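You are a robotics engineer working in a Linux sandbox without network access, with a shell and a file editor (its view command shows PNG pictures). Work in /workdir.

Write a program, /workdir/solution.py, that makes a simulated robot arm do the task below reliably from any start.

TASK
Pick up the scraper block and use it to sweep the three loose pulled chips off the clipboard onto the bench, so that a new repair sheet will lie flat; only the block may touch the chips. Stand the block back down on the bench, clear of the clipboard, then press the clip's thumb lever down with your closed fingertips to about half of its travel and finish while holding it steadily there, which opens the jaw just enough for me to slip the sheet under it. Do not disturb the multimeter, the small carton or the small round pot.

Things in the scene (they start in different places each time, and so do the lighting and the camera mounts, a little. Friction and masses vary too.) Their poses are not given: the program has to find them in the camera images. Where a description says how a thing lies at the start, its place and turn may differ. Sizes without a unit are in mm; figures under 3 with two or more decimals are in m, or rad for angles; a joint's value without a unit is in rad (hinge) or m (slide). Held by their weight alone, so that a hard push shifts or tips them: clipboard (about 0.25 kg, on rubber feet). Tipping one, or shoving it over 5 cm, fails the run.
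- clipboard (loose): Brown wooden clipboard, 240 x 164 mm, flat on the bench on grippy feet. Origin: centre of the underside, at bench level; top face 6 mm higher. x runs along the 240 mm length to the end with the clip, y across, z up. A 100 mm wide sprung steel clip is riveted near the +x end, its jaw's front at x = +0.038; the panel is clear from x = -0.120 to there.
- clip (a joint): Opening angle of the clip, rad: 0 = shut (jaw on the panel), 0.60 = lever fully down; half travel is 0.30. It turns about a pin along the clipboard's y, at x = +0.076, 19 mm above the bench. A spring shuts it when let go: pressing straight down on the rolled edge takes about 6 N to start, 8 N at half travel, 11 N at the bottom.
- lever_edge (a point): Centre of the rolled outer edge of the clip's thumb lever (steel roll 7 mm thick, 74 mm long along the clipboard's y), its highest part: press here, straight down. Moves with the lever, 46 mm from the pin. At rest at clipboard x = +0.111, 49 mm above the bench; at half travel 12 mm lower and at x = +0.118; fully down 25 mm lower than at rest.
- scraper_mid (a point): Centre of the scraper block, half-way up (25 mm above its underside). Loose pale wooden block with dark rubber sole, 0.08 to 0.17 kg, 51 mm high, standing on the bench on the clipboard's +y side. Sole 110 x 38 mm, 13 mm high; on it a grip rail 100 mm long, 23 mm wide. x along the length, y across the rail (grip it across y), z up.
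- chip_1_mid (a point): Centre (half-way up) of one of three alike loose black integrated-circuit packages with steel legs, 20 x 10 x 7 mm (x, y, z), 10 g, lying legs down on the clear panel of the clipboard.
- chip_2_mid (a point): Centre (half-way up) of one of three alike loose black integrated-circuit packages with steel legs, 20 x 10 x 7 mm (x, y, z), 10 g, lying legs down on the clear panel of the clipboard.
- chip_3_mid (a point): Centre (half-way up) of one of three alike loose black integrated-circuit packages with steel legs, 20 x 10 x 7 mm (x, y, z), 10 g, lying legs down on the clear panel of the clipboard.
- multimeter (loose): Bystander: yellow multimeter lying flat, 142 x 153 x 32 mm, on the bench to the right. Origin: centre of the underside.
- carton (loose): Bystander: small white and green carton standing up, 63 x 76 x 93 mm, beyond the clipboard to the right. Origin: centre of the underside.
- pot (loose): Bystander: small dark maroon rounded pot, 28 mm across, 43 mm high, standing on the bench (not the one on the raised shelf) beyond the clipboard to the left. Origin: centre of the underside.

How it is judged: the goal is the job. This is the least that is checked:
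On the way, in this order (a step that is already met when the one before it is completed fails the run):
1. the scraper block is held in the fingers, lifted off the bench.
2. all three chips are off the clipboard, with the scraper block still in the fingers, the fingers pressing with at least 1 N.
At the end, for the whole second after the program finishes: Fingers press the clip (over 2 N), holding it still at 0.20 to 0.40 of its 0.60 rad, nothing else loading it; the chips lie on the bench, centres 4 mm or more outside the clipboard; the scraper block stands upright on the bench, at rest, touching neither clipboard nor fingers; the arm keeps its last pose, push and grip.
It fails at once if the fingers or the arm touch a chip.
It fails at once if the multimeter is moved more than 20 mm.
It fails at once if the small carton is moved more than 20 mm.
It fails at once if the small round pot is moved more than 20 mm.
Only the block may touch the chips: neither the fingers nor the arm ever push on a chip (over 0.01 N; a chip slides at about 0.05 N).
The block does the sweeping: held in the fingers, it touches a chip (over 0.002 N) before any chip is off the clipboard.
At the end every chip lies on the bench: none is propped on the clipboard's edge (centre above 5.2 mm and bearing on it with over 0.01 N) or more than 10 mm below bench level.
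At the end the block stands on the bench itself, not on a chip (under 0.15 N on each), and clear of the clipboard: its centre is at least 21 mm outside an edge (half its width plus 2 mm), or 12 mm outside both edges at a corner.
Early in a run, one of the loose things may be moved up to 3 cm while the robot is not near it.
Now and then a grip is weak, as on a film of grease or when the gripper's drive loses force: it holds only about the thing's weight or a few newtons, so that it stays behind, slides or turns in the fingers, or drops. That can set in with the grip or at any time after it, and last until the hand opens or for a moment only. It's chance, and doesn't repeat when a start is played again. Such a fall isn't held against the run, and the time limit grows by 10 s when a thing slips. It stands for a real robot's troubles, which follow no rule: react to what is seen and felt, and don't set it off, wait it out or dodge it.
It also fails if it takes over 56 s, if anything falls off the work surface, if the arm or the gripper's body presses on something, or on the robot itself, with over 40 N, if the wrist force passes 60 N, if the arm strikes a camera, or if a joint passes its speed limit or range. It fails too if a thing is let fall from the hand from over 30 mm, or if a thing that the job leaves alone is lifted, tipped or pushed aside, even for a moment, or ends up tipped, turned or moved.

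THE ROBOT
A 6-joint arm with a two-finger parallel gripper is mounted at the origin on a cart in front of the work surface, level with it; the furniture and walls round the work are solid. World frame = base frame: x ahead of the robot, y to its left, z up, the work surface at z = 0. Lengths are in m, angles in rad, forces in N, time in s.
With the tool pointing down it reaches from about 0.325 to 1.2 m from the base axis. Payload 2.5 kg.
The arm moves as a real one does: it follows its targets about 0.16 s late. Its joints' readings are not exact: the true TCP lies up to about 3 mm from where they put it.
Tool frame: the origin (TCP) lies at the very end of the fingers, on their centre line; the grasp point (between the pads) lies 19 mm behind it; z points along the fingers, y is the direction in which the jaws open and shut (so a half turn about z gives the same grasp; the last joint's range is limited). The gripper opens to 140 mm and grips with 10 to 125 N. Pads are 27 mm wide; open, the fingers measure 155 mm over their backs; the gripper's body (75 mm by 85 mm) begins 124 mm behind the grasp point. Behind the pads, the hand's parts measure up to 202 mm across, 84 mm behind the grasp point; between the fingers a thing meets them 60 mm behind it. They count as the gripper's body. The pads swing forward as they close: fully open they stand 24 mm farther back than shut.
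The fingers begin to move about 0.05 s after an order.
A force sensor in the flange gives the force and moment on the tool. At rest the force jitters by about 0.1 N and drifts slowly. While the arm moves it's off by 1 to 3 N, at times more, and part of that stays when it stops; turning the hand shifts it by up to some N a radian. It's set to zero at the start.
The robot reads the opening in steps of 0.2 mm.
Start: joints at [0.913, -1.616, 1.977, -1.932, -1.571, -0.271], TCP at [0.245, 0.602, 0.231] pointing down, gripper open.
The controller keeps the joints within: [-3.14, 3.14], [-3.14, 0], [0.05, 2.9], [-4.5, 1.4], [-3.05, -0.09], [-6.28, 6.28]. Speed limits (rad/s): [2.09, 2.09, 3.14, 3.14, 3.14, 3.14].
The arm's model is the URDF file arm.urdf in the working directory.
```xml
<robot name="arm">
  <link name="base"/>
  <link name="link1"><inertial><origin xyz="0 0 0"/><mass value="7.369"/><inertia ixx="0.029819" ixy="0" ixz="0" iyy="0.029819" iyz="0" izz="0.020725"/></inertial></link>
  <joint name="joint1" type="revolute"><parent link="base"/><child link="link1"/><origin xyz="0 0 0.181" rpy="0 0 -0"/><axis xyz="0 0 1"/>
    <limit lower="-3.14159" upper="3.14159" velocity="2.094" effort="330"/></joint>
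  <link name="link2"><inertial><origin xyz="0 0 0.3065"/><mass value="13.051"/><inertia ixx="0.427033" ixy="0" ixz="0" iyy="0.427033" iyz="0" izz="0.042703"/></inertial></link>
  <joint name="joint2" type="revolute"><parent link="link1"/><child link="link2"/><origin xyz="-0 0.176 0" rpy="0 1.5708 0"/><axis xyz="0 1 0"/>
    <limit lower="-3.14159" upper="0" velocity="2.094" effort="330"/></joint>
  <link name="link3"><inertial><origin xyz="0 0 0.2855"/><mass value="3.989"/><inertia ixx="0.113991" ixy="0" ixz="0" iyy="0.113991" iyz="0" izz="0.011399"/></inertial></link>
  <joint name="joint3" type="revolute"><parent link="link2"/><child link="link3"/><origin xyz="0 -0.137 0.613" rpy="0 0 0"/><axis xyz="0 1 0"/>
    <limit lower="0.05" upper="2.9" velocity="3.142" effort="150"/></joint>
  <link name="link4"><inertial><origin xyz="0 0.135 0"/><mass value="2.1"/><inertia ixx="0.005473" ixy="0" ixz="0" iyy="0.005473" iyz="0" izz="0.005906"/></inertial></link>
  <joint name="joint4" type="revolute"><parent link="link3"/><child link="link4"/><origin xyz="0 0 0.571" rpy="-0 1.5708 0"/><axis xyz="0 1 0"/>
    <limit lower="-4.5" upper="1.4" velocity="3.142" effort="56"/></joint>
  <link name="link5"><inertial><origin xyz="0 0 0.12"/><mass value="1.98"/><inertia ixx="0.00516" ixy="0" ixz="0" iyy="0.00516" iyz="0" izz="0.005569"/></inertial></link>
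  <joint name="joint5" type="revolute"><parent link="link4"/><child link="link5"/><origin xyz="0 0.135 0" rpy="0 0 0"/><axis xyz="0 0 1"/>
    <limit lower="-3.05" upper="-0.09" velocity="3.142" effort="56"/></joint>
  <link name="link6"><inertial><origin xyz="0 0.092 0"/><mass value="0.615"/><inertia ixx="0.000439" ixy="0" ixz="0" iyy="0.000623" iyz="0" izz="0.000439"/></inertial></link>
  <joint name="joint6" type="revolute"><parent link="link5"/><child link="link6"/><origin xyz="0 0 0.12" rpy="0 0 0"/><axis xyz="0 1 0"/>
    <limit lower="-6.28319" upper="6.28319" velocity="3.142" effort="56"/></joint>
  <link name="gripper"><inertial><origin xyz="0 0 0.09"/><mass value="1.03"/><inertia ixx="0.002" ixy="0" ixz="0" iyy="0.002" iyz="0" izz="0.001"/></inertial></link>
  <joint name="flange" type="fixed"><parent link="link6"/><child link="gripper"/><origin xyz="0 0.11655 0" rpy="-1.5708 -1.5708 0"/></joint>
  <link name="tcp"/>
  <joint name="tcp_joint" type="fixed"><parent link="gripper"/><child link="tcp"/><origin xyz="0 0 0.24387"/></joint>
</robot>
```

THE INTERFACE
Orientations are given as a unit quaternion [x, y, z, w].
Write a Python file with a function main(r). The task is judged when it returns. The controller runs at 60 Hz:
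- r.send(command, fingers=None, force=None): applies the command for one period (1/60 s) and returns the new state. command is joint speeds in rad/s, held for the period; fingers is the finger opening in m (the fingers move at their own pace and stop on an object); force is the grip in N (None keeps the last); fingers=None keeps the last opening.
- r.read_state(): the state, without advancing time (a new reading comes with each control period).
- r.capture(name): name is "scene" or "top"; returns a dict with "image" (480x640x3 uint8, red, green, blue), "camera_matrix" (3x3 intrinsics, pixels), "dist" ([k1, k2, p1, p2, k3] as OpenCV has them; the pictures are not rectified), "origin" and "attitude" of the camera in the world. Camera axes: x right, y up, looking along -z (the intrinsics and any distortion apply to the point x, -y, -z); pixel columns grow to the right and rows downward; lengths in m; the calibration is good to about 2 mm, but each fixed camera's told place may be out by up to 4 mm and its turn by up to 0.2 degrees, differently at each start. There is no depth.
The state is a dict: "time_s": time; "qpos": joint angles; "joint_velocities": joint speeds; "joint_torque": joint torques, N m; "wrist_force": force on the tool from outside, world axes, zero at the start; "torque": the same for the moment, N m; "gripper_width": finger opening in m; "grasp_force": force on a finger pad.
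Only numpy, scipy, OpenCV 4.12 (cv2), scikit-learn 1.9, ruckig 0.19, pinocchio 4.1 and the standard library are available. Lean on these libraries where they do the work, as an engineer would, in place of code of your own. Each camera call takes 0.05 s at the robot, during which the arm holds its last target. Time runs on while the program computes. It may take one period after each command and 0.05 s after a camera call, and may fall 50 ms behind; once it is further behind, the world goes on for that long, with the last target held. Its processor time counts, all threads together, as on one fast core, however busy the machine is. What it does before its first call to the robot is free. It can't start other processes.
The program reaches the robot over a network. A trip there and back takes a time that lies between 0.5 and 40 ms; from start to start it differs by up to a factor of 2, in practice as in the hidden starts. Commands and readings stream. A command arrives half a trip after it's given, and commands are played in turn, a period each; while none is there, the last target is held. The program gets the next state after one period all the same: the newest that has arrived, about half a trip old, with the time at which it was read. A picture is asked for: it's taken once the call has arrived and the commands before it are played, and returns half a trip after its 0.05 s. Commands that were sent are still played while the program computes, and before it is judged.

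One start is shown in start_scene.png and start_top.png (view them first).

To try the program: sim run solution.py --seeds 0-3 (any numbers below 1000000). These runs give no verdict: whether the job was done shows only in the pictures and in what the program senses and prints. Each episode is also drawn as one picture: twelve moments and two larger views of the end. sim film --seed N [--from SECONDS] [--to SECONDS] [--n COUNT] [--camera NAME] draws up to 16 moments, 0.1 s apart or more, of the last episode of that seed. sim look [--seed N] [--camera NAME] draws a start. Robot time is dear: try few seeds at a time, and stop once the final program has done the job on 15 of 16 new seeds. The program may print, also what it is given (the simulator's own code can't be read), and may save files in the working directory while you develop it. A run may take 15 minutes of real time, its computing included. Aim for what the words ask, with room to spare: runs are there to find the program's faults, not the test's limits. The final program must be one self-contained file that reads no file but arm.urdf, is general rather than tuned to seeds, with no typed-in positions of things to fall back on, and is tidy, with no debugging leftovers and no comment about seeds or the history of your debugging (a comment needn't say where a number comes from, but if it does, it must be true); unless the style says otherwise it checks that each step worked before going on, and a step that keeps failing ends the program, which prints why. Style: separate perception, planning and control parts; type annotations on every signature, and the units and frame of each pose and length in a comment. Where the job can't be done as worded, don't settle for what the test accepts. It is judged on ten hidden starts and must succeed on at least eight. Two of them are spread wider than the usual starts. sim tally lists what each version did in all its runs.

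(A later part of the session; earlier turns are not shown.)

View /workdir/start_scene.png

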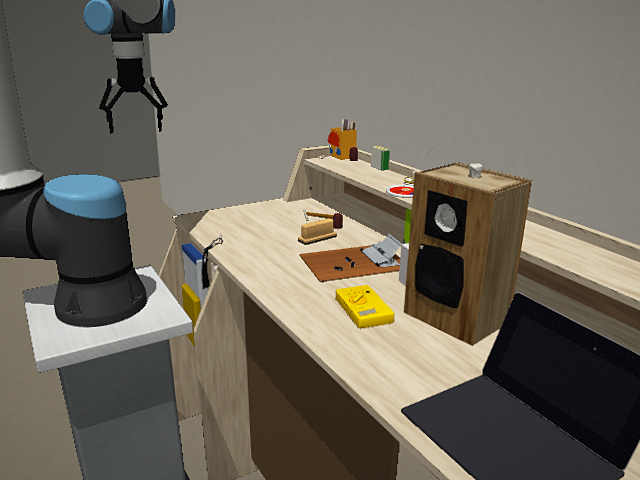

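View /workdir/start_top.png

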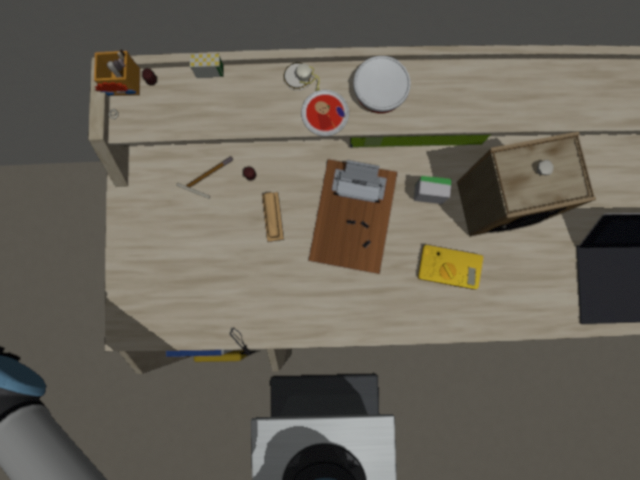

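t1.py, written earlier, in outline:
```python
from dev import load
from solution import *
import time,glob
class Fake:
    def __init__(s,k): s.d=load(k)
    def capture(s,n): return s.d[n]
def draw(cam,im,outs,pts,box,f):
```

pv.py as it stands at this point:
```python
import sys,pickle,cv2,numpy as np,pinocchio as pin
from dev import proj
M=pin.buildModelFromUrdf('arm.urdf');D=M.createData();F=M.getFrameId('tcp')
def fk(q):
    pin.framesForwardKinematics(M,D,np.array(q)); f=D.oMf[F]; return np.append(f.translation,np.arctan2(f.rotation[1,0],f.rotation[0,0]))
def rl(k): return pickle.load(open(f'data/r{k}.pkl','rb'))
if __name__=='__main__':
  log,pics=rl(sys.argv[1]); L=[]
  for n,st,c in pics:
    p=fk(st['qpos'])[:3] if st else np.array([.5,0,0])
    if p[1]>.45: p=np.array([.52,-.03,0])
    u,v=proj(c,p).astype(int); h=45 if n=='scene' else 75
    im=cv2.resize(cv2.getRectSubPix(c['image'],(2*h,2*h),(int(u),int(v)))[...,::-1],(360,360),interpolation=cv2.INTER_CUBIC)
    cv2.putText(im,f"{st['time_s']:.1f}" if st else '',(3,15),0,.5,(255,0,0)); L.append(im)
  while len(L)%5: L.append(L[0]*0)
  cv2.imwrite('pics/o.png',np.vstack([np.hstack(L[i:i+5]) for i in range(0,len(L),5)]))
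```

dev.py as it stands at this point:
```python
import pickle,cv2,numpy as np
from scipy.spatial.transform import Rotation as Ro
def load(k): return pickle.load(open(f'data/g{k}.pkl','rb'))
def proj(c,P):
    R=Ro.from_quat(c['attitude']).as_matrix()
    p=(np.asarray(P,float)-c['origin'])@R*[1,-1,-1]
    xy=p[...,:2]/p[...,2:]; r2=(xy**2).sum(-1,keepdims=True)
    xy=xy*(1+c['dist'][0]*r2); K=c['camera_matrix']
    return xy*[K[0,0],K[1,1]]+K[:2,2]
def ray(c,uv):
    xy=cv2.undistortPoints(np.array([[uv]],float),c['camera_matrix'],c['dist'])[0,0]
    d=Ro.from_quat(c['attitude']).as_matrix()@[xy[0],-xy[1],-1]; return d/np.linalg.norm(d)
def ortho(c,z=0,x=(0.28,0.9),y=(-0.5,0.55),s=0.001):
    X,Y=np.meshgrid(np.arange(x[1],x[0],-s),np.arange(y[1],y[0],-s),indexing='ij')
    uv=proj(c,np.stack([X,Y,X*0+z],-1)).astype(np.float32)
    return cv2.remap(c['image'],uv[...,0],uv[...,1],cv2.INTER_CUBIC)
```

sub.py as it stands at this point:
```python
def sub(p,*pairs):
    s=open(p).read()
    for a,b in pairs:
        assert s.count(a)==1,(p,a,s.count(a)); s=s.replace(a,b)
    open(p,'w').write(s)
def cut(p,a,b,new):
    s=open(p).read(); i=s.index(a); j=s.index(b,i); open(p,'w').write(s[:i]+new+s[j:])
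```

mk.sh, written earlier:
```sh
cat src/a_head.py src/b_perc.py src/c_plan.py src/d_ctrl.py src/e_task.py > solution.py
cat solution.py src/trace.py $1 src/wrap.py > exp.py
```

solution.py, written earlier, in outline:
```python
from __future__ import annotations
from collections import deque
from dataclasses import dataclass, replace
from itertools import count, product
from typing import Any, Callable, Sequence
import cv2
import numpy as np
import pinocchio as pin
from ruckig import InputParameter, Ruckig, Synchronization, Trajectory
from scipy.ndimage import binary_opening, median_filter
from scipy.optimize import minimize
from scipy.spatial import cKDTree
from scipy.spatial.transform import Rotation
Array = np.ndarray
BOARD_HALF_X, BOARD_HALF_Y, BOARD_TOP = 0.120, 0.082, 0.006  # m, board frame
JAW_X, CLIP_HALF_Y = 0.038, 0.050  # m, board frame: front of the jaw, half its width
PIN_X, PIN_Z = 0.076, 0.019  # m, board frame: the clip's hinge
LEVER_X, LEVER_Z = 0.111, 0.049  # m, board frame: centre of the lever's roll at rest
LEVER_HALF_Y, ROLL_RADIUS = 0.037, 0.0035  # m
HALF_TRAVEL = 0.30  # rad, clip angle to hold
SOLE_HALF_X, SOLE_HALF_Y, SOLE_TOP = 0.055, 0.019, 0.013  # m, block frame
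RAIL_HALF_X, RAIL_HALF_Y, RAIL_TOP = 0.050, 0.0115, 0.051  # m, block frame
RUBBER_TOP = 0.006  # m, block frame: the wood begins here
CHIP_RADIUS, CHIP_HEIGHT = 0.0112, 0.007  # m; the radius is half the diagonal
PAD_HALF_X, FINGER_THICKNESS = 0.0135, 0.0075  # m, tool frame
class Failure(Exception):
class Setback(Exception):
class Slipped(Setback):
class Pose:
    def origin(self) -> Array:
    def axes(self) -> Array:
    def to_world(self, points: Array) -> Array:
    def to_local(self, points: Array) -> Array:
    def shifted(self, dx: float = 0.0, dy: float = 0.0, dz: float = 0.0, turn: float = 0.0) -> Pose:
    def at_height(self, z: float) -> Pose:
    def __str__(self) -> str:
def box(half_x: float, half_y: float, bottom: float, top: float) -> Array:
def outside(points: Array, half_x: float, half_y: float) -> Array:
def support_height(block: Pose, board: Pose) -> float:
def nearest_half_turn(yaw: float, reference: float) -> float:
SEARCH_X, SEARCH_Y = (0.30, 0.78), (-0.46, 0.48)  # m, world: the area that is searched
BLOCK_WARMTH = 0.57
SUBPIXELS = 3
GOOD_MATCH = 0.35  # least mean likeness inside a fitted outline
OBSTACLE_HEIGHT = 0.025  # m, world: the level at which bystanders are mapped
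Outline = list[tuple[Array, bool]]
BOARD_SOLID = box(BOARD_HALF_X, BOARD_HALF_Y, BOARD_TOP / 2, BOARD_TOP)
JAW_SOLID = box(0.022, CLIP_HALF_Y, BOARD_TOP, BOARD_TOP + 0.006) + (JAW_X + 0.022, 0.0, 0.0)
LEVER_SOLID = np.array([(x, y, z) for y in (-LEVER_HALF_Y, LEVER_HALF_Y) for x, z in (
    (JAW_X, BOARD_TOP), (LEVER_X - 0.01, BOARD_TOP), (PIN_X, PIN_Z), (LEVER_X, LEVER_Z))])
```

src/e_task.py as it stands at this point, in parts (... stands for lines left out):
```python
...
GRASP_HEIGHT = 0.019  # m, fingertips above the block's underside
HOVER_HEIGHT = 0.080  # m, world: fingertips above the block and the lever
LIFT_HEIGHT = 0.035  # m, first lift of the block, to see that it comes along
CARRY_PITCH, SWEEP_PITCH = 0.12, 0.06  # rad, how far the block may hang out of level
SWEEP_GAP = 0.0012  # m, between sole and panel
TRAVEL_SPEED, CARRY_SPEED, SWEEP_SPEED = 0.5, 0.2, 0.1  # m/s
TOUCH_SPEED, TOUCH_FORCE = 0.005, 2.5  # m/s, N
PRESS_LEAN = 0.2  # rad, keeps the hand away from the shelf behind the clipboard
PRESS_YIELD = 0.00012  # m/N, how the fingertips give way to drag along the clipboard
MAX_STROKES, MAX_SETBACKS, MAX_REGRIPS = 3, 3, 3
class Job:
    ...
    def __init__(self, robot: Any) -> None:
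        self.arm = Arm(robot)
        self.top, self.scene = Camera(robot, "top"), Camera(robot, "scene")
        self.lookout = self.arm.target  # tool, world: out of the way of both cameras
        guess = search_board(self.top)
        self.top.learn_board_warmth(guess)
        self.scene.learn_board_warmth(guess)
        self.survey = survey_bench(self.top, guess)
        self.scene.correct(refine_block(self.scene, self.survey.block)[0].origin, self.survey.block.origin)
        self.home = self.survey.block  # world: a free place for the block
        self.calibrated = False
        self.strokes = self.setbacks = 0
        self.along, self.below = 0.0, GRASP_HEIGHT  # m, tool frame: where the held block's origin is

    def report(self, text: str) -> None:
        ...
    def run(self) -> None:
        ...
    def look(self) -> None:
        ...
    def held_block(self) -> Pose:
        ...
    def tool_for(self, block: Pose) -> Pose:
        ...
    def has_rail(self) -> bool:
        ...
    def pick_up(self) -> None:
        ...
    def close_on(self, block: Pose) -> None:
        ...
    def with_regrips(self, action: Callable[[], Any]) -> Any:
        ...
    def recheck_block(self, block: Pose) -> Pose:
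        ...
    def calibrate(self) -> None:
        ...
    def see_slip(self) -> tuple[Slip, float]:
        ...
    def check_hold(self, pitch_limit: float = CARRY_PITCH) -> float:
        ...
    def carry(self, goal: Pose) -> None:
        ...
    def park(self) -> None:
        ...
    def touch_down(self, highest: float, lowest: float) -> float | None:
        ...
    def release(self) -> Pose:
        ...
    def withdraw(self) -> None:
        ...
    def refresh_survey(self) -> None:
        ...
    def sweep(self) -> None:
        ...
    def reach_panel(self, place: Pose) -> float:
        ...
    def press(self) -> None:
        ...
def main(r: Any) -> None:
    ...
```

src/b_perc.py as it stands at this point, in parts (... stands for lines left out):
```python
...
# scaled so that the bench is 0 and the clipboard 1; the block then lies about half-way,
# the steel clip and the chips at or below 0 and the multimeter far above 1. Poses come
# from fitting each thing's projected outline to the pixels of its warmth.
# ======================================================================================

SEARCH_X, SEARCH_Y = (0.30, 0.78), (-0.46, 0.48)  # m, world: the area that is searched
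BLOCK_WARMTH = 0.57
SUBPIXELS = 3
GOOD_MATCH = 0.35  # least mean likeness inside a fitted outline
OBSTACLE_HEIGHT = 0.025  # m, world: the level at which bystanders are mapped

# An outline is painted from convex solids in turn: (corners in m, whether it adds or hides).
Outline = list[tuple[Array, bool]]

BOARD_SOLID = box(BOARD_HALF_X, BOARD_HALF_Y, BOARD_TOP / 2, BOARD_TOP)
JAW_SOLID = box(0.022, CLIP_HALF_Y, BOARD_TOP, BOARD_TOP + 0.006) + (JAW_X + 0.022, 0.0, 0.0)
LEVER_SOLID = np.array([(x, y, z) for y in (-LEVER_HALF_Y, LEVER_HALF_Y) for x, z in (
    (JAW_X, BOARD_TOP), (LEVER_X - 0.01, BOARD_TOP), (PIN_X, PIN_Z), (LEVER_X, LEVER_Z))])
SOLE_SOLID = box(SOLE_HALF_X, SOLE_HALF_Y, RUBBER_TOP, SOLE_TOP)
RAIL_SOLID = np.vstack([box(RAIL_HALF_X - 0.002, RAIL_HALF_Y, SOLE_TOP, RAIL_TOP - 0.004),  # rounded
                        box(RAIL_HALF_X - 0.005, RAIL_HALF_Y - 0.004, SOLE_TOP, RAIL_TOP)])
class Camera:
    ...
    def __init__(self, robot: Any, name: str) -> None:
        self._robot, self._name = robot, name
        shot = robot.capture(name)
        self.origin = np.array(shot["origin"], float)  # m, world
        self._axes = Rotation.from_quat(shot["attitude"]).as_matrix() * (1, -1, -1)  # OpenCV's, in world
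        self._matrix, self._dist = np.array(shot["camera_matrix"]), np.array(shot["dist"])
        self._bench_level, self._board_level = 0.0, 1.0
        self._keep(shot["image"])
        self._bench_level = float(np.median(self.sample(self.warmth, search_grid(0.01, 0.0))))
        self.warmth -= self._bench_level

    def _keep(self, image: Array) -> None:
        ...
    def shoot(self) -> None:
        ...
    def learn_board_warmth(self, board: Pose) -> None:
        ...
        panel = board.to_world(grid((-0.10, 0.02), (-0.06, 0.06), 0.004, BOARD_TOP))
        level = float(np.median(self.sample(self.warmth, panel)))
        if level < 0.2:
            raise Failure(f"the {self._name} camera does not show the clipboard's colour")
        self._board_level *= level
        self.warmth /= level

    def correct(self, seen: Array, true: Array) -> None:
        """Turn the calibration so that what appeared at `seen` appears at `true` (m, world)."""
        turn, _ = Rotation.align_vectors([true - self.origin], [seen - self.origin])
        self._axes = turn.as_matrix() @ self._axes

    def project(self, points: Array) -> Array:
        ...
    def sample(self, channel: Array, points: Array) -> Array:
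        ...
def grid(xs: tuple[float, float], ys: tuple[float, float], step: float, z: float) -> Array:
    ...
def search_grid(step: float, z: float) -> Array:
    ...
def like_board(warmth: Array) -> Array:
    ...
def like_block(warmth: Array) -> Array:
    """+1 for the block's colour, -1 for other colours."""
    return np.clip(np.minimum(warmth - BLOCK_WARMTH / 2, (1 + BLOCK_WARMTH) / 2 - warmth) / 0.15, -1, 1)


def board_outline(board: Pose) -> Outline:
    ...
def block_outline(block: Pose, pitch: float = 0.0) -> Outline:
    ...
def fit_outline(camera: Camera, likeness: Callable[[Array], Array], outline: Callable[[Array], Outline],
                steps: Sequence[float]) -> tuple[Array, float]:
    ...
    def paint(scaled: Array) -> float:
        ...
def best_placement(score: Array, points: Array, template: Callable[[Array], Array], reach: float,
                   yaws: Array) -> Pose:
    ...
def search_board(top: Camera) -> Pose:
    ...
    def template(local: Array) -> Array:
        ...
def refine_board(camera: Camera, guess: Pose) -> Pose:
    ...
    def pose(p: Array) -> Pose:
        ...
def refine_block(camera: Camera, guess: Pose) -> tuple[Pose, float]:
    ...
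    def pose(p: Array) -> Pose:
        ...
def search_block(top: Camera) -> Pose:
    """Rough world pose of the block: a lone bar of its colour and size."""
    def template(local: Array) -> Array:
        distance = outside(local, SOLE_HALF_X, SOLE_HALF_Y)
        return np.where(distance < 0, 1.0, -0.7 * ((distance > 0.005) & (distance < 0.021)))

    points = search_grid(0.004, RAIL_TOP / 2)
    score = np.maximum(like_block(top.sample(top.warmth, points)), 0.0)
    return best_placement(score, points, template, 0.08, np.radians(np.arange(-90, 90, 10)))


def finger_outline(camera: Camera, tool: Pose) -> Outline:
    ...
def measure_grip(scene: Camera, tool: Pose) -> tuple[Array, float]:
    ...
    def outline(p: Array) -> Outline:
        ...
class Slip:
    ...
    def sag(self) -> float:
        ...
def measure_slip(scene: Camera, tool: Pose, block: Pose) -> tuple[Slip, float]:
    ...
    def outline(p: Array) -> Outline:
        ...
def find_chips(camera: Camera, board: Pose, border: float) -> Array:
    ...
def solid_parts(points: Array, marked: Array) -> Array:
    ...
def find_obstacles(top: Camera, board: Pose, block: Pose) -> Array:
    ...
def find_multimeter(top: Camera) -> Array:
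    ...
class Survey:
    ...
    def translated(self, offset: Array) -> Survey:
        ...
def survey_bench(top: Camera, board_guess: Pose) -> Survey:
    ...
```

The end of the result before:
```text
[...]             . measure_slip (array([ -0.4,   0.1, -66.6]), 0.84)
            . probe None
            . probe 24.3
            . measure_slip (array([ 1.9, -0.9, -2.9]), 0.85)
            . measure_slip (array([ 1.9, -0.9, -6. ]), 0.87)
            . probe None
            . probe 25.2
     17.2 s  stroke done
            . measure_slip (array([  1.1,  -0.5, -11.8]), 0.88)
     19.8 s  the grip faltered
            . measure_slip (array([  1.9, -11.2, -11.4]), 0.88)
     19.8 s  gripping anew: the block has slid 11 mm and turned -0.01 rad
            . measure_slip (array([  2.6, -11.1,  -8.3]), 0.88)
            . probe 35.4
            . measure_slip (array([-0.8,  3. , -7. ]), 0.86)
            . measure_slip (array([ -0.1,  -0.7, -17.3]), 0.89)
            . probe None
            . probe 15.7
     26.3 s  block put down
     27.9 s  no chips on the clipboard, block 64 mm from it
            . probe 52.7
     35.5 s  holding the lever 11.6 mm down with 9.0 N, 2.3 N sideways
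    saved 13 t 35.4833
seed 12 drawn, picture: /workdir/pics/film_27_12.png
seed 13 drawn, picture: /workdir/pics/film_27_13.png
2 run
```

```bash
cd /workdir; cat > t6.py <<'E'
from t1 import *
from pv import rl,fk
import sys
class Fk:
    def capture(s,n): return s.c[n]
k=sys.argv[1]
log,pics=rl(k); f=Fk(); f.c={'top':pics[0][2],'scene':pics[1][2]}
top,sc=Camera(f,'top'),Camera(f,'scene'); g=search_board(top); top.learn_board_warmth(g); sc.learn_board_warmth(g); s=survey_bench(top,g)
print(s.block,s.board,sc._board_level,top._board_level)
R=[]
for n,st,c in pics[1:3]:
    f.c['scene']=c; sc.shoot(); p,q=refine_block(sc,s.block); print(p,q)
    u,v=sc.project(s.block.origin).astype(int); bx=(u-50,u+80,v-45,v+45)
    cm=cv2.applyColorMap(np.clip((sc.warmth+.2)/1.6*255,0,255).astype(np.uint8),cv2.COLORMAP_TURBO)[...,::-1]
    R.append(np.hstack([draw(sc,c['image'],block_outline(p),np.zeros((0,3)),bx,6),draw(sc,cm,[],np.zeros((0,3)),bx,6)]))
    for nm,P in (('rail',s.block.to_world(grid((-.03,.03),(-.002,.002),.002,.025))),('board',s.board.to_world(grid((-.11,-.09),(.03,.06),.002,.006))),('bench',s.block.to_world(grid((-.12,-.09),(-.02,.02),.002,0)))):
        print(nm,np.median(sc.sample(c['image'],P).reshape(-1,3),0),np.median(sc.sample(sc.warmth,P)))
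cv2.imwrite('pics/o.png',np.vstack(R))
E
python t6.py 12
```

View /workdir/pics/o.png

```text
(0.4911, 0.2109, 0.0000) m, yaw -0.515 rad (0.4944, 0.0532, 0.0000) m, yaw -0.199 rad 0.934630274772644 0.6545538902282715
(0.4893, 0.2022, 0.0000) m, yaw -0.469 rad 0.18645020136098966
rail [117.  98.  75.] 0.25922468
board [168. 104.  50.] 1.0166866
bench [229. 220. 193.] -0.0025109297
(0.4900, 0.2022, 0.0000) m, yaw -0.477 rad 0.17385908264678787
rail [111.  93.  71.] 0.2683736
board [95. 58. 29.] 0.9339558
bench [141. 132. 113.] 0.047425725
```

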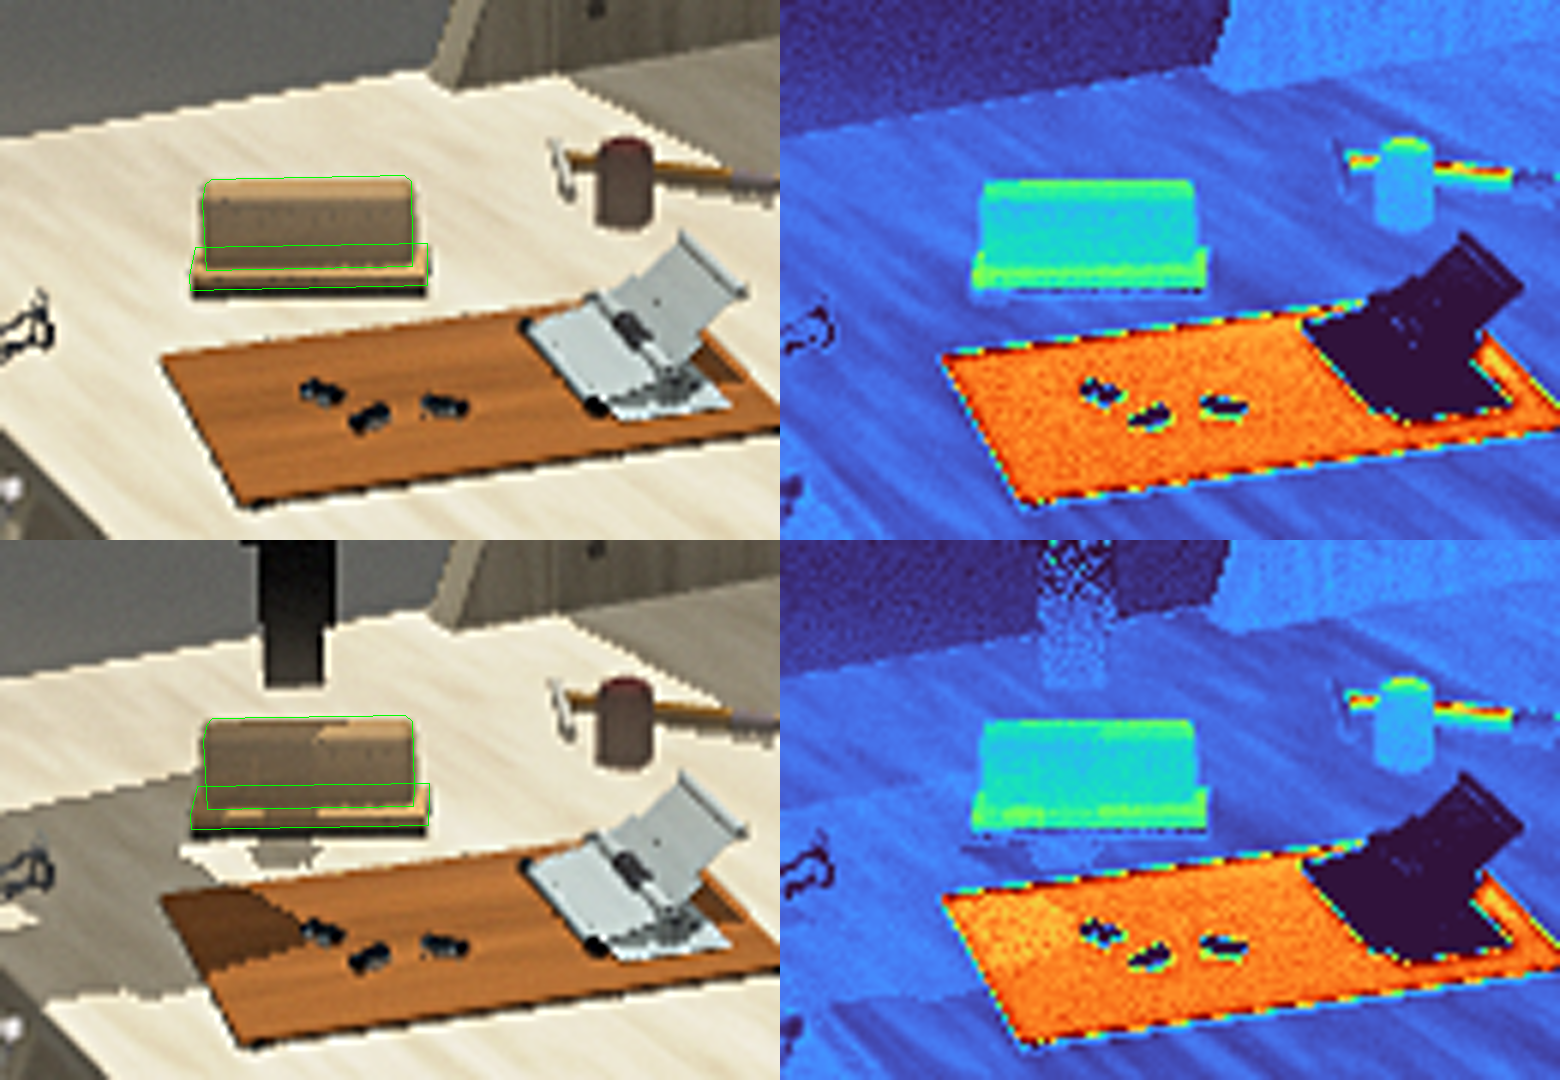

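```bash
cd /workdir; python - <<'E'
from pv import *
from dev import load
L=[rl(12)[1][:2],rl(13)[1][:2]]
L=[(a[0][2],a[1][2]) for a in L]+[(load(k)['top'],load(k)['scene']) for k in (1,4,6,7,8,10)]
g=lambda i:cv2.resize((255*(i/255.)**.6).astype(np.uint8)[...,::-1],(448,336),interpolation=cv2.INTER_AREA)
cv2.imwrite('pics/o.png',np.vstack([np.hstack([g(c['image']) for p in L[i:i+2] for c in p]) for i in range(0,8,2)]))
E
```

View /workdir/pics/o.png

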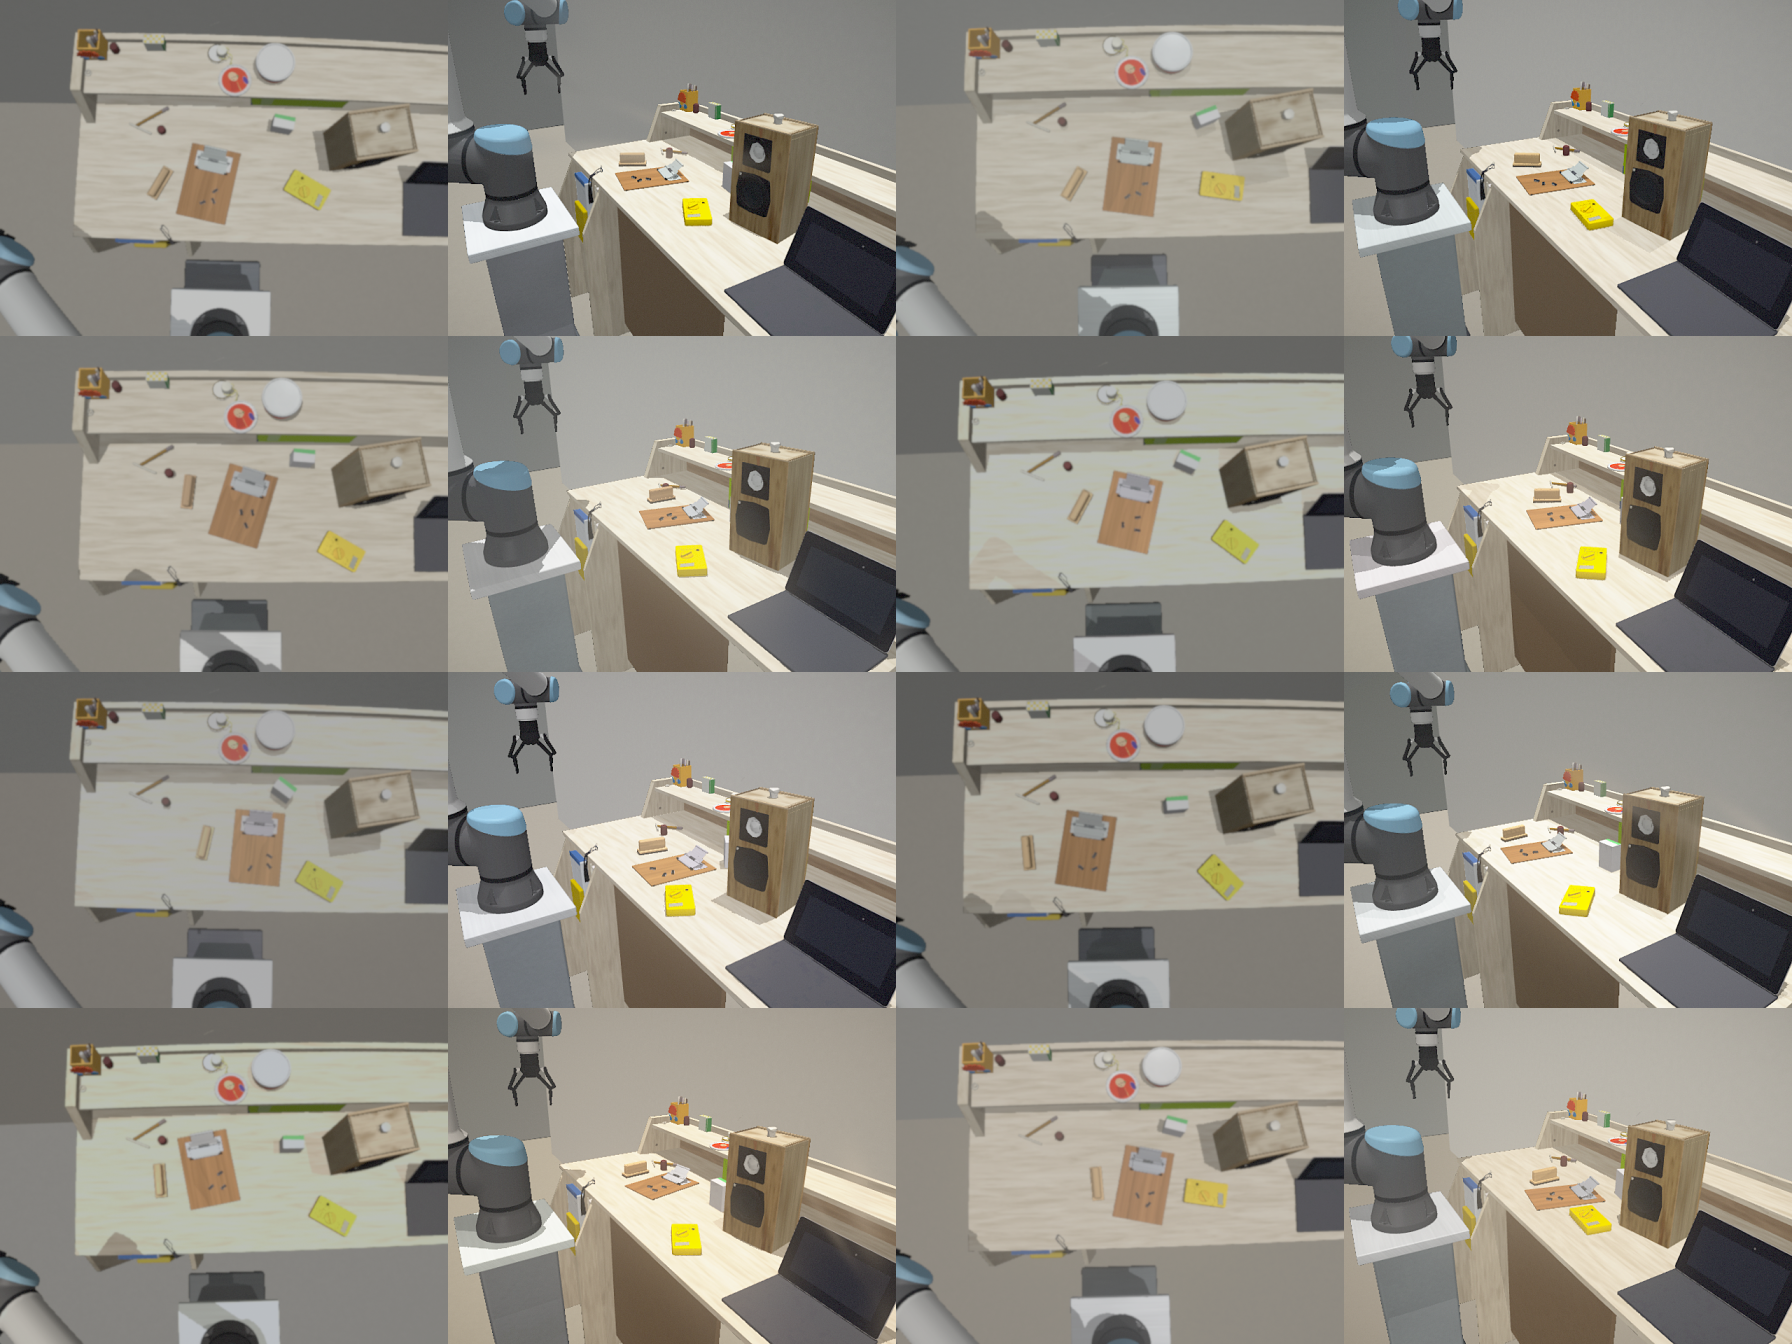

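```bash
cd /workdir; cat > aug.py <<'E'
from solution import *
from pv import rl,fk
import sys,time
from multiprocessing import Pool
class Fk:
    def capture(s,n):
        c=dict(s.c[n]); m=s.m.get(n)
        if m is not None:
            im=c['image'].astype(np.float32); veil=np.percentile(im[200:300,250:400].reshape(-1,3),75,axis=0).mean()*np.array([1.03,1,.95])
            im=im+(cv2.GaussianBlur(im,(0,0),1.5)-im)*np.minimum(2*m,1)
            c['image']=(im*(1-m)+m*veil).astype(np.uint8)
        return c
def smudge(rng,uv):
    y,x=np.mgrid[:480,:640]; a=rng.uniform(0,3.14); c=uv+rng.normal(0,15,2); x=x-c[0]; y=y-c[1]
    return (rng.uniform(.18,.32)*np.exp(-((x*np.cos(a)+y*np.sin(a))/rng.uniform(40,90))**4-((y*np.cos(a)-x*np.sin(a))/rng.uniform(14,35))**4))[...,None]
def pipeline(pics,m):
    f=Fk(); f.m=m; f.c={'top':pics[0][2],'scene':pics[1][2]}; o={}
    top,sc=Camera(f,'top'),Camera(f,'scene'); s=first_survey(top,sc)
    P=lambda p:np.array([p.x*1e3,p.y*1e3,p.yaw*100])
    o['board']=P(s.board); o['block']=P(s.block); ext=lambda c:np.array([c[:,0].min(),c[:,0].max(),c[:,1].max()])*1e3 if len(c) else np.full(3,999.)
    o['chips']=ext(s.chips); S=[(st,c) for n,st,c in pics[2:-2] if n=='scene']
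    def show(i):
        f.c['scene']=S[i][1]; sc.shoot(); return Pose(*fk(S[i][0]['qpos']))
    show(0); p,q=refine_block(sc,s.block); o['hover']=P(p)-P(s.block); Q=[q]
    p,q=refine_block(sc,s.block.shifted(.02,-.02,turn=.2)); o['hover_moved']=P(p)-P(s.block)
    t=show(1); e,al=measure_grip(sc,t); o['grip']=np.array([*e[:2],al])*1e3; h=t.shifted(al).at_height(0); sc.correct(h.origin+e,h.origin); s=s.translated(-e); below=t.z
    for i in range(2,len(S)):
        t=show(i); sl,q=measure_slip(sc,t,t.shifted(al,0,-below)); o[f'slip{i}']=np.array([sl.along*1e3,sl.up*1e3,sl.pitch*100]); Q.append(q)
        if i in(2,3):
            sl,q=measure_slip(sc,t,t.shifted(al,0,-below+.012)); o[f'slipped{i}']=np.array([sl.along*1e3,sl.up*1e3+12,sl.pitch*100])
        if i==2: b=refine_board(sc,s.board); o['sboard']=P(b)-P(s.board); o['schips']=ext(find_chips(sc,b,.008))
    f.c['top']=[c for n,st,c in pics[:-2] if n=='top'][-1]; top.shoot(); s2=survey_bench(top,search_board(top)); o['left']=np.array([len(s2.chips)]*3)
    return o,min(Q),s,(top,sc)
def one(k):
    pics=rl(k)[1]; rng=np.random.default_rng(k); o0,q0,s,cams=pipeline(pics,{}); R=[]
    for j in range(int(sys.argv[1])):
        m={c._name:smudge(rng,c.project(s.block.origin+rng.uniform(-.1,1.2)*(s.board.origin-s.block.origin))) for c in cams}
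        try: o,q,_,_=pipeline(pics,m); R.append(({n:np.abs(o[n]-(0 if n[:4] in('slip','hove','sboa') else o0[n])) for n in o},q))
        except (Setback,Failure) as e: R.append((str(e),k))
    return R,q0
if __name__=='__main__':
    with Pool(4) as p: A=p.map(one,[int(a) for a in sys.argv[2:]])
    R=[r for a,_ in A for r in a]; print('clean q',np.round([q for _,q in A],2)); print('fails',[r for r in R if isinstance(r[0],str)]); R=[r for r in R if not isinstance(r[0],str)]
    print(len(R),'q',np.round(np.percentile([q for _,q in R],[0,5,20,50]),2))
    for n in R[0][0]:
        v=np.array([o[n] for o,_ in R if n in o]); print(f'{n:12}',np.median(v,0).round(1),np.percentile(v,90,axis=0).round(1),v.max(0).round(1))
E
python - <<'E'
from sub import *
cut('src/e_task.py',"        guess = search_board(self.top)","        self.home = self.survey.block","        self.survey = first_survey(self.top, self.scene)\n")
open('src/b_perc.py','a').write('''def first_survey(top: Camera, scene: Camera) -> Survey:
    """Survey the bench, learn its colours in both cameras, and align the scene camera with the top one."""
    guess = search_board(top)
    top.learn_board_warmth(guess)
    scene.learn_board_warmth(guess)
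    survey = survey_bench(top, guess)
    scene.correct(refine_block(scene, survey.block)[0].origin, survey.block.origin)
    return survey


''')
E
sh mk.sh; export OMP_NUM_THREADS=1 OPENBLAS_NUM_THREADS=1; time python aug.py 12 1 3 4 5 6 7
```

```text
clean q [0.86 0.83 0.76 0.87 0.86 0.79]
fails [('the block is not seen between the fingers (match 0.00)', 1), ('the block is not seen between the fingers (match 0.25)', 1), ('the block is not seen between the fingers (match -0.75)', 1), ('the block is not seen clearly (match 0.00)', 1), ('the block is not seen between the fingers (match 0.33)', 1), ('the block is not seen between the fingers (match -0.20)', 1), ('the block is not seen between the fingers (match 0.16)', 1), ('the block is not seen between the fingers (match 0.29)', 1), ('the block is not seen clearly (match 0.00)', 1), ('the block is not seen between the fingers (match -0.86)', 3), ('the block is not seen between the fingers (match -0.41)', 3), ('the block is not seen clearly (match -0.06)', 3), ('the clipboard is not seen clearly (match 0.00)', 3), ('the block is not seen between the fingers (match -0.87)', 3), ('the block is not seen between the fingers (match -0.82)', 3), ('the block is not seen between the fingers (match 0.14)', 3), ('the block is not seen clearly (match -0.05)', 3), ('the block is not seen between the fingers (match -1.00)', 3), ('the block is not seen between the fingers (match -0.70)', 4), ('the block is not seen between the fingers (match 0.31)', 4), ('the block is not seen between the fingers (match -0.33)', 4), ('the block is not seen between the fingers (match -0.33)', 4), ('the clipboard is not seen clearly (match 0.32)', 4), ('the block is not seen between the fingers (match -0.98)', 4), ('the block is not seen between the fingers (match -0.27)', 4), ('the block is not seen between the fingers (match -0.11)', 4), ('the block is not seen between the fingers (match 0.00)', 4), ('the block is not seen between the fingers (match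 -0.06)', 4), ('the block is not seen between the fingers (match -0.66)', 5), ('the block is not seen between the fingers (match -0.10)', 5), ('the block is not seen between the fingers (match 0.00)', 5), ('the block is not seen clearly (match 0.05)', 5), ('the block is not seen between the fingers (match 0.31)', 6), ('the block is not seen between the fingers (match -1.00)', 6), ('the block is not seen between the fingers (match -0.90)', 6), ('the block is not seen clearly (match 0.29)', 6), ('the block is not seen between the fingers (match -1.00)', 6), ('the block is not seen between the fingers (match -0.62)', 6), ('the block is not seen between the fingers (match -0.09)', 6), ('the block is not seen between the fingers (match -0.44)', 6), ('the block is not seen between the fingers (match -0.32)', 6), ('the block is not seen between the fingers (match 0.09)', 6), ('the block is not seen between the fingers (match -0.72)', 6), ('the block is not seen between the fingers (match -0.73)', 7), ('the block is not seen between the fingers (match -0.57)', 7), ('the block is not seen between the fingers (match -0.07)', 7), ('the block is not seen between the fingers (match -0.49)', 7), ('the block is not seen between the fingers (match -0.80)', 7), ('the block is not seen between the fingers (match 0.02)', 7), ('the block is not seen clearly (match 0.17)', 7), ('the block is not seen between the fingers (match 0.04)', 7)]
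21 q [-0.55 -0.15  0.19  0.51]
board        [0.2 0.2 0.1] [0.5 0.3 0.5] [0.7 0.9 0.8]
block        [0.1 0.2 0.4] [0.8 0.7 0.9] [128.3 644.2  22.7]
chips        [0. 0. 0.] [2. 2. 0.] [2. 2. 2.]
hover        [0.2 0.4 4.9] [0.8 1.2 8.4] [ 32.3  25.8 113.7]
hover_moved  [0.3 0.3 4.6] [0.6 1.  8. ] [ 10.2   7.9 110.7]
grip         [0.5 0.5 0.4] [1.2 1.1 2.2] [ 5.6 57.9 68.2]
slip2        [0.5 0.3 0.9] [1.6 0.6 2.4] [1.7 0.7 2.5]
slipped2     [0.6 0.2 1.1] [1.7 0.5 1.9] [9.  0.7 2.6]
sboard       [0.9 2.2 0.4] [2.4 4.4 1.1] [46.8 88.6  1.2]
schips       [2.  1.9 0. ] [3.9 2.1 2. ] [4.4 3.9 8. ]
slip3        [0.5 0.4 0.6] [2.5 1.1 1.4] [ 5.7 14.4  8.5]
slipped3     [0.9 0.4 1. ] [ 4.  18.4 23.2] [ 9.5 20.5 26. ]
slip4        [3.3 0.7 0.8] [35.5  6.8  7.8] [66.3 20.4 39.5]
slip5        [0.5 0.2 0.8] [1.  0.5 1.9] [2.6 0.7 2.1]
left         [0. 0. 0.] [0. 0. 0.] [0 0 0]

real	0m20.656s
user	0m56.221s
sys	0m2.323s
```

```bash
cd /workdir; python - <<'E'
from sub import *
P='src/b_perc.py'
cut(P,"        self._bench_level, self._board_level = 0.0, 1.0","    def correct(",'''        self._image = shot["image"].astype(np.float32)
        self._haze = np.zeros(self._image.shape[:2], np.float32)  # grey levels added by the lens
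        red, blue = self._red_and_blue(search_grid(0.01, 0.0))
        self._bench_level, self._board_level = float(np.median(np.log(red / blue))), 1.0
        self._develop()

    def _red_and_blue(self, points: Array) -> tuple[Array, Array]:
        colours = self.sample(self._image, points) + NOISE_FLOOR
        return colours[..., 0], colours[..., 2]

    def _develop(self) -> None:
        logs = np.log(np.maximum(self._image - self._haze[..., None], 0.0) + NOISE_FLOOR)
        self.warmth = (logs[..., 0] - logs[..., 2] - self._bench_level) / self._board_level
        self.redness = logs[..., 0] - logs[..., 1]
        self.brightness = np.ascontiguousarray(logs[..., 0])

    def shoot(self) -> None:
        """Take a new picture."""
        self._image = self._robot.capture(self._name)["image"].astype(np.float32)
        self._develop()

    def learn_colours(self, board: Pose, block: Pose | None = None) -> None:
        """Scale warmth to the clipboard, and map the lens's haze from how it pales board and block (world poses)."""
        panel = board.to_world(grid((-0.108, 0.028), (-0.068, 0.068), 0.004, BOARD_TOP))
        red, blue = self._red_and_blue(panel)
        self._board_level = max(float(np.percentile(np.log(red / blue), 75)) - self._bench_level, 0.75)
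        patches = [(panel, 1.0)]
        if block is not None:
            upright = grid((-0.038, 0.038), (0.016, 0.042), 0.002, 0.0)[..., (0, 2, 1)]
            patches.append((block.to_world(upright), BLOCK_WARMTH))

        sums = np.zeros((*self._haze.shape, 2), np.float32)  # weighted haze, weight
        for points, warmth in patches:
            red, blue = self._red_and_blue(points)
            ratio = np.exp(self._bench_level + warmth * self._board_level)
            haze = median_filter((ratio * blue - red) / (ratio - 1), 9 if points is panel else 3)
            columns, rows = np.rint(self.project(points)).astype(int).T
            np.add.at(sums, (rows, columns), np.stack([haze.T, np.ones_like(haze.T)], axis=-1))
        spread = cv2.GaussianBlur(sums, (0, 0), 3) + 0.03 * cv2.GaussianBlur(sums, (0, 0), 12)
        self._haze = spread[..., 0] / (spread[..., 1] + 2e-4)
        self._develop()

''')
sub(P,("SUBPIXELS = 3\n","NOISE_FLOOR = 8.0  # grey levels added before taking logarithms\nSUBPIXELS = 3\n"),
("""    top.learn_board_warmth(guess)
    scene.learn_board_warmth(guess)
    survey = survey_bench(top, guess)
""","""    top.learn_colours(guess)
    top.learn_colours(guess, search_block(top))
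    survey = survey_bench(top, guess)
    scene.learn_colours(survey.board, survey.block)
"""),
("    score = np.maximum(like_block(top.sample(top.warmth, points)), 0.0)\n","    score = np.interp(top.sample(top.warmth, points), (0.05, 0.4, 0.7, 0.85), (0, 1, 1, 0)).astype(np.float32)\n"),
("warmth - BLOCK_WARMTH / 2, (1 + BLOCK_WARMTH) / 2 - warmth","warmth - 0.26, 0.78 - warmth"))
E
sh mk.sh; export OMP_NUM_THREADS=1 OPENBLAS_NUM_THREADS=1; time python aug.py 12 1 3 4 5 6 7
```

```text
clean q [0.87 0.85 0.84 0.88 0.88 0.82]
fails []
72 q [0.18 0.35 0.45 0.75]
board        [0.2 0.2 0.3] [0.4 0.4 0.8] [0.5 0.7 1. ]
block        [0.1 0.1 0.2] [0.5 0.4 1.2] [0.7 1.1 1.7]
chips        [0. 0. 0.] [2. 0. 2.] [2. 2. 2.]
hover        [0.2 0.3 2.2] [0.5 0.7 4.8] [0.6 1.4 6.4]
hover_moved  [0.2 0.2 2. ] [0.5 0.8 4.8] [0.6 1.6 6.8]
grip         [0.4 0.4 0.4] [1.1 0.8 1.6] [1.4 2.2 2.1]
slip2        [0.6 0.3 0.5] [1.7 0.6 1.7] [5.9 1.  2.7]
slipped2     [0.5 0.3 0.6] [1.4 0.5 1.5] [5.2 1.  2.6]
sboard       [0.8 1.2 0.4] [1.4 3.6 0.9] [1.7 5.1 1.3]
schips       [0.  0.1 2. ] [2. 2. 2.] [2.1 2.1 4. ]
slip3        [0.6 0.8 1. ] [2.2 5.3 2.7] [ 4.1 12.4 12.8]
slipped3     [0.6 1.  1.2] [2.4 6.7 3.7] [ 9.6 17.9 21.9]
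slip4        [1.4 0.7 1. ] [2.4 6.  2.6] [13.8 14.4 17.9]
slip5        [0.4 0.2 0.6] [1.2 0.5 2.2] [1.9 0.7 2.5]
left         [0. 0. 0.] [0. 0. 0.] [0 0 0]

real	0m36.379s
user	1m35.249s
sys	0m3.418s
```

```bash
cd /workdir; cat > aug2.py <<'E'
import aug,solution as S
from aug import *
from t1 import draw
def one(k):
    out=[]; ms=S.measure_slip; rec=[]
    def spy(sc,t,b):
        sl,q=ms(sc,t,b)
        if abs(b.z-(t.z-.0193))<.003:
            u,v=sc.project(b.origin).astype(int); bx=(u-36,u+36,v-32,v+16); ol=block_outline(b.shifted(sl.along,0,sl.up),sl.pitch)
            cm=cv2.applyColorMap(np.clip((sc.warmth+.2)/1.6*255,0,255).astype(np.uint8),cv2.COLORMAP_TURBO)[...,::-1]
            im=np.hstack([draw(sc,sc._image.astype(np.uint8),ol,np.zeros((0,3)),bx,4),draw(sc,cm,[],np.zeros((0,3)),bx,4)])
            cv2.putText(im,f'{k} {sl.up*1e3:.1f} {sl.pitch:.2f} q{q:.2f}',(3,14),0,.5,(255,0,0),2); out.append((max(abs(sl.up)/.004,abs(sl.pitch)/.04,(.6-q)*3),im))
        return sl,q
    aug.measure_slip=spy
    pics=rl(k)[1]; rng=np.random.default_rng(k); o0,q0,s,cams=pipeline(pics,{})
    for j in range(12):
        m={c._name:smudge(rng,c.project(s.block.origin+rng.uniform(-.1,1.2)*(s.board.origin-s.block.origin))) for c in cams}
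        pipeline(pics,m)
    return sorted(out,key=lambda a:-a[0])[:3]
with Pool(4) as p: A=p.map(one,[1,3,4,5,6,7])
cv2.imwrite('pics/o.png',np.vstack([np.hstack([i for _,i in a]) for a in A]))
E
export OMP_NUM_THREADS=1 OPENBLAS_NUM_THREADS=1; python aug2.py
```

View /workdir/pics/o.png

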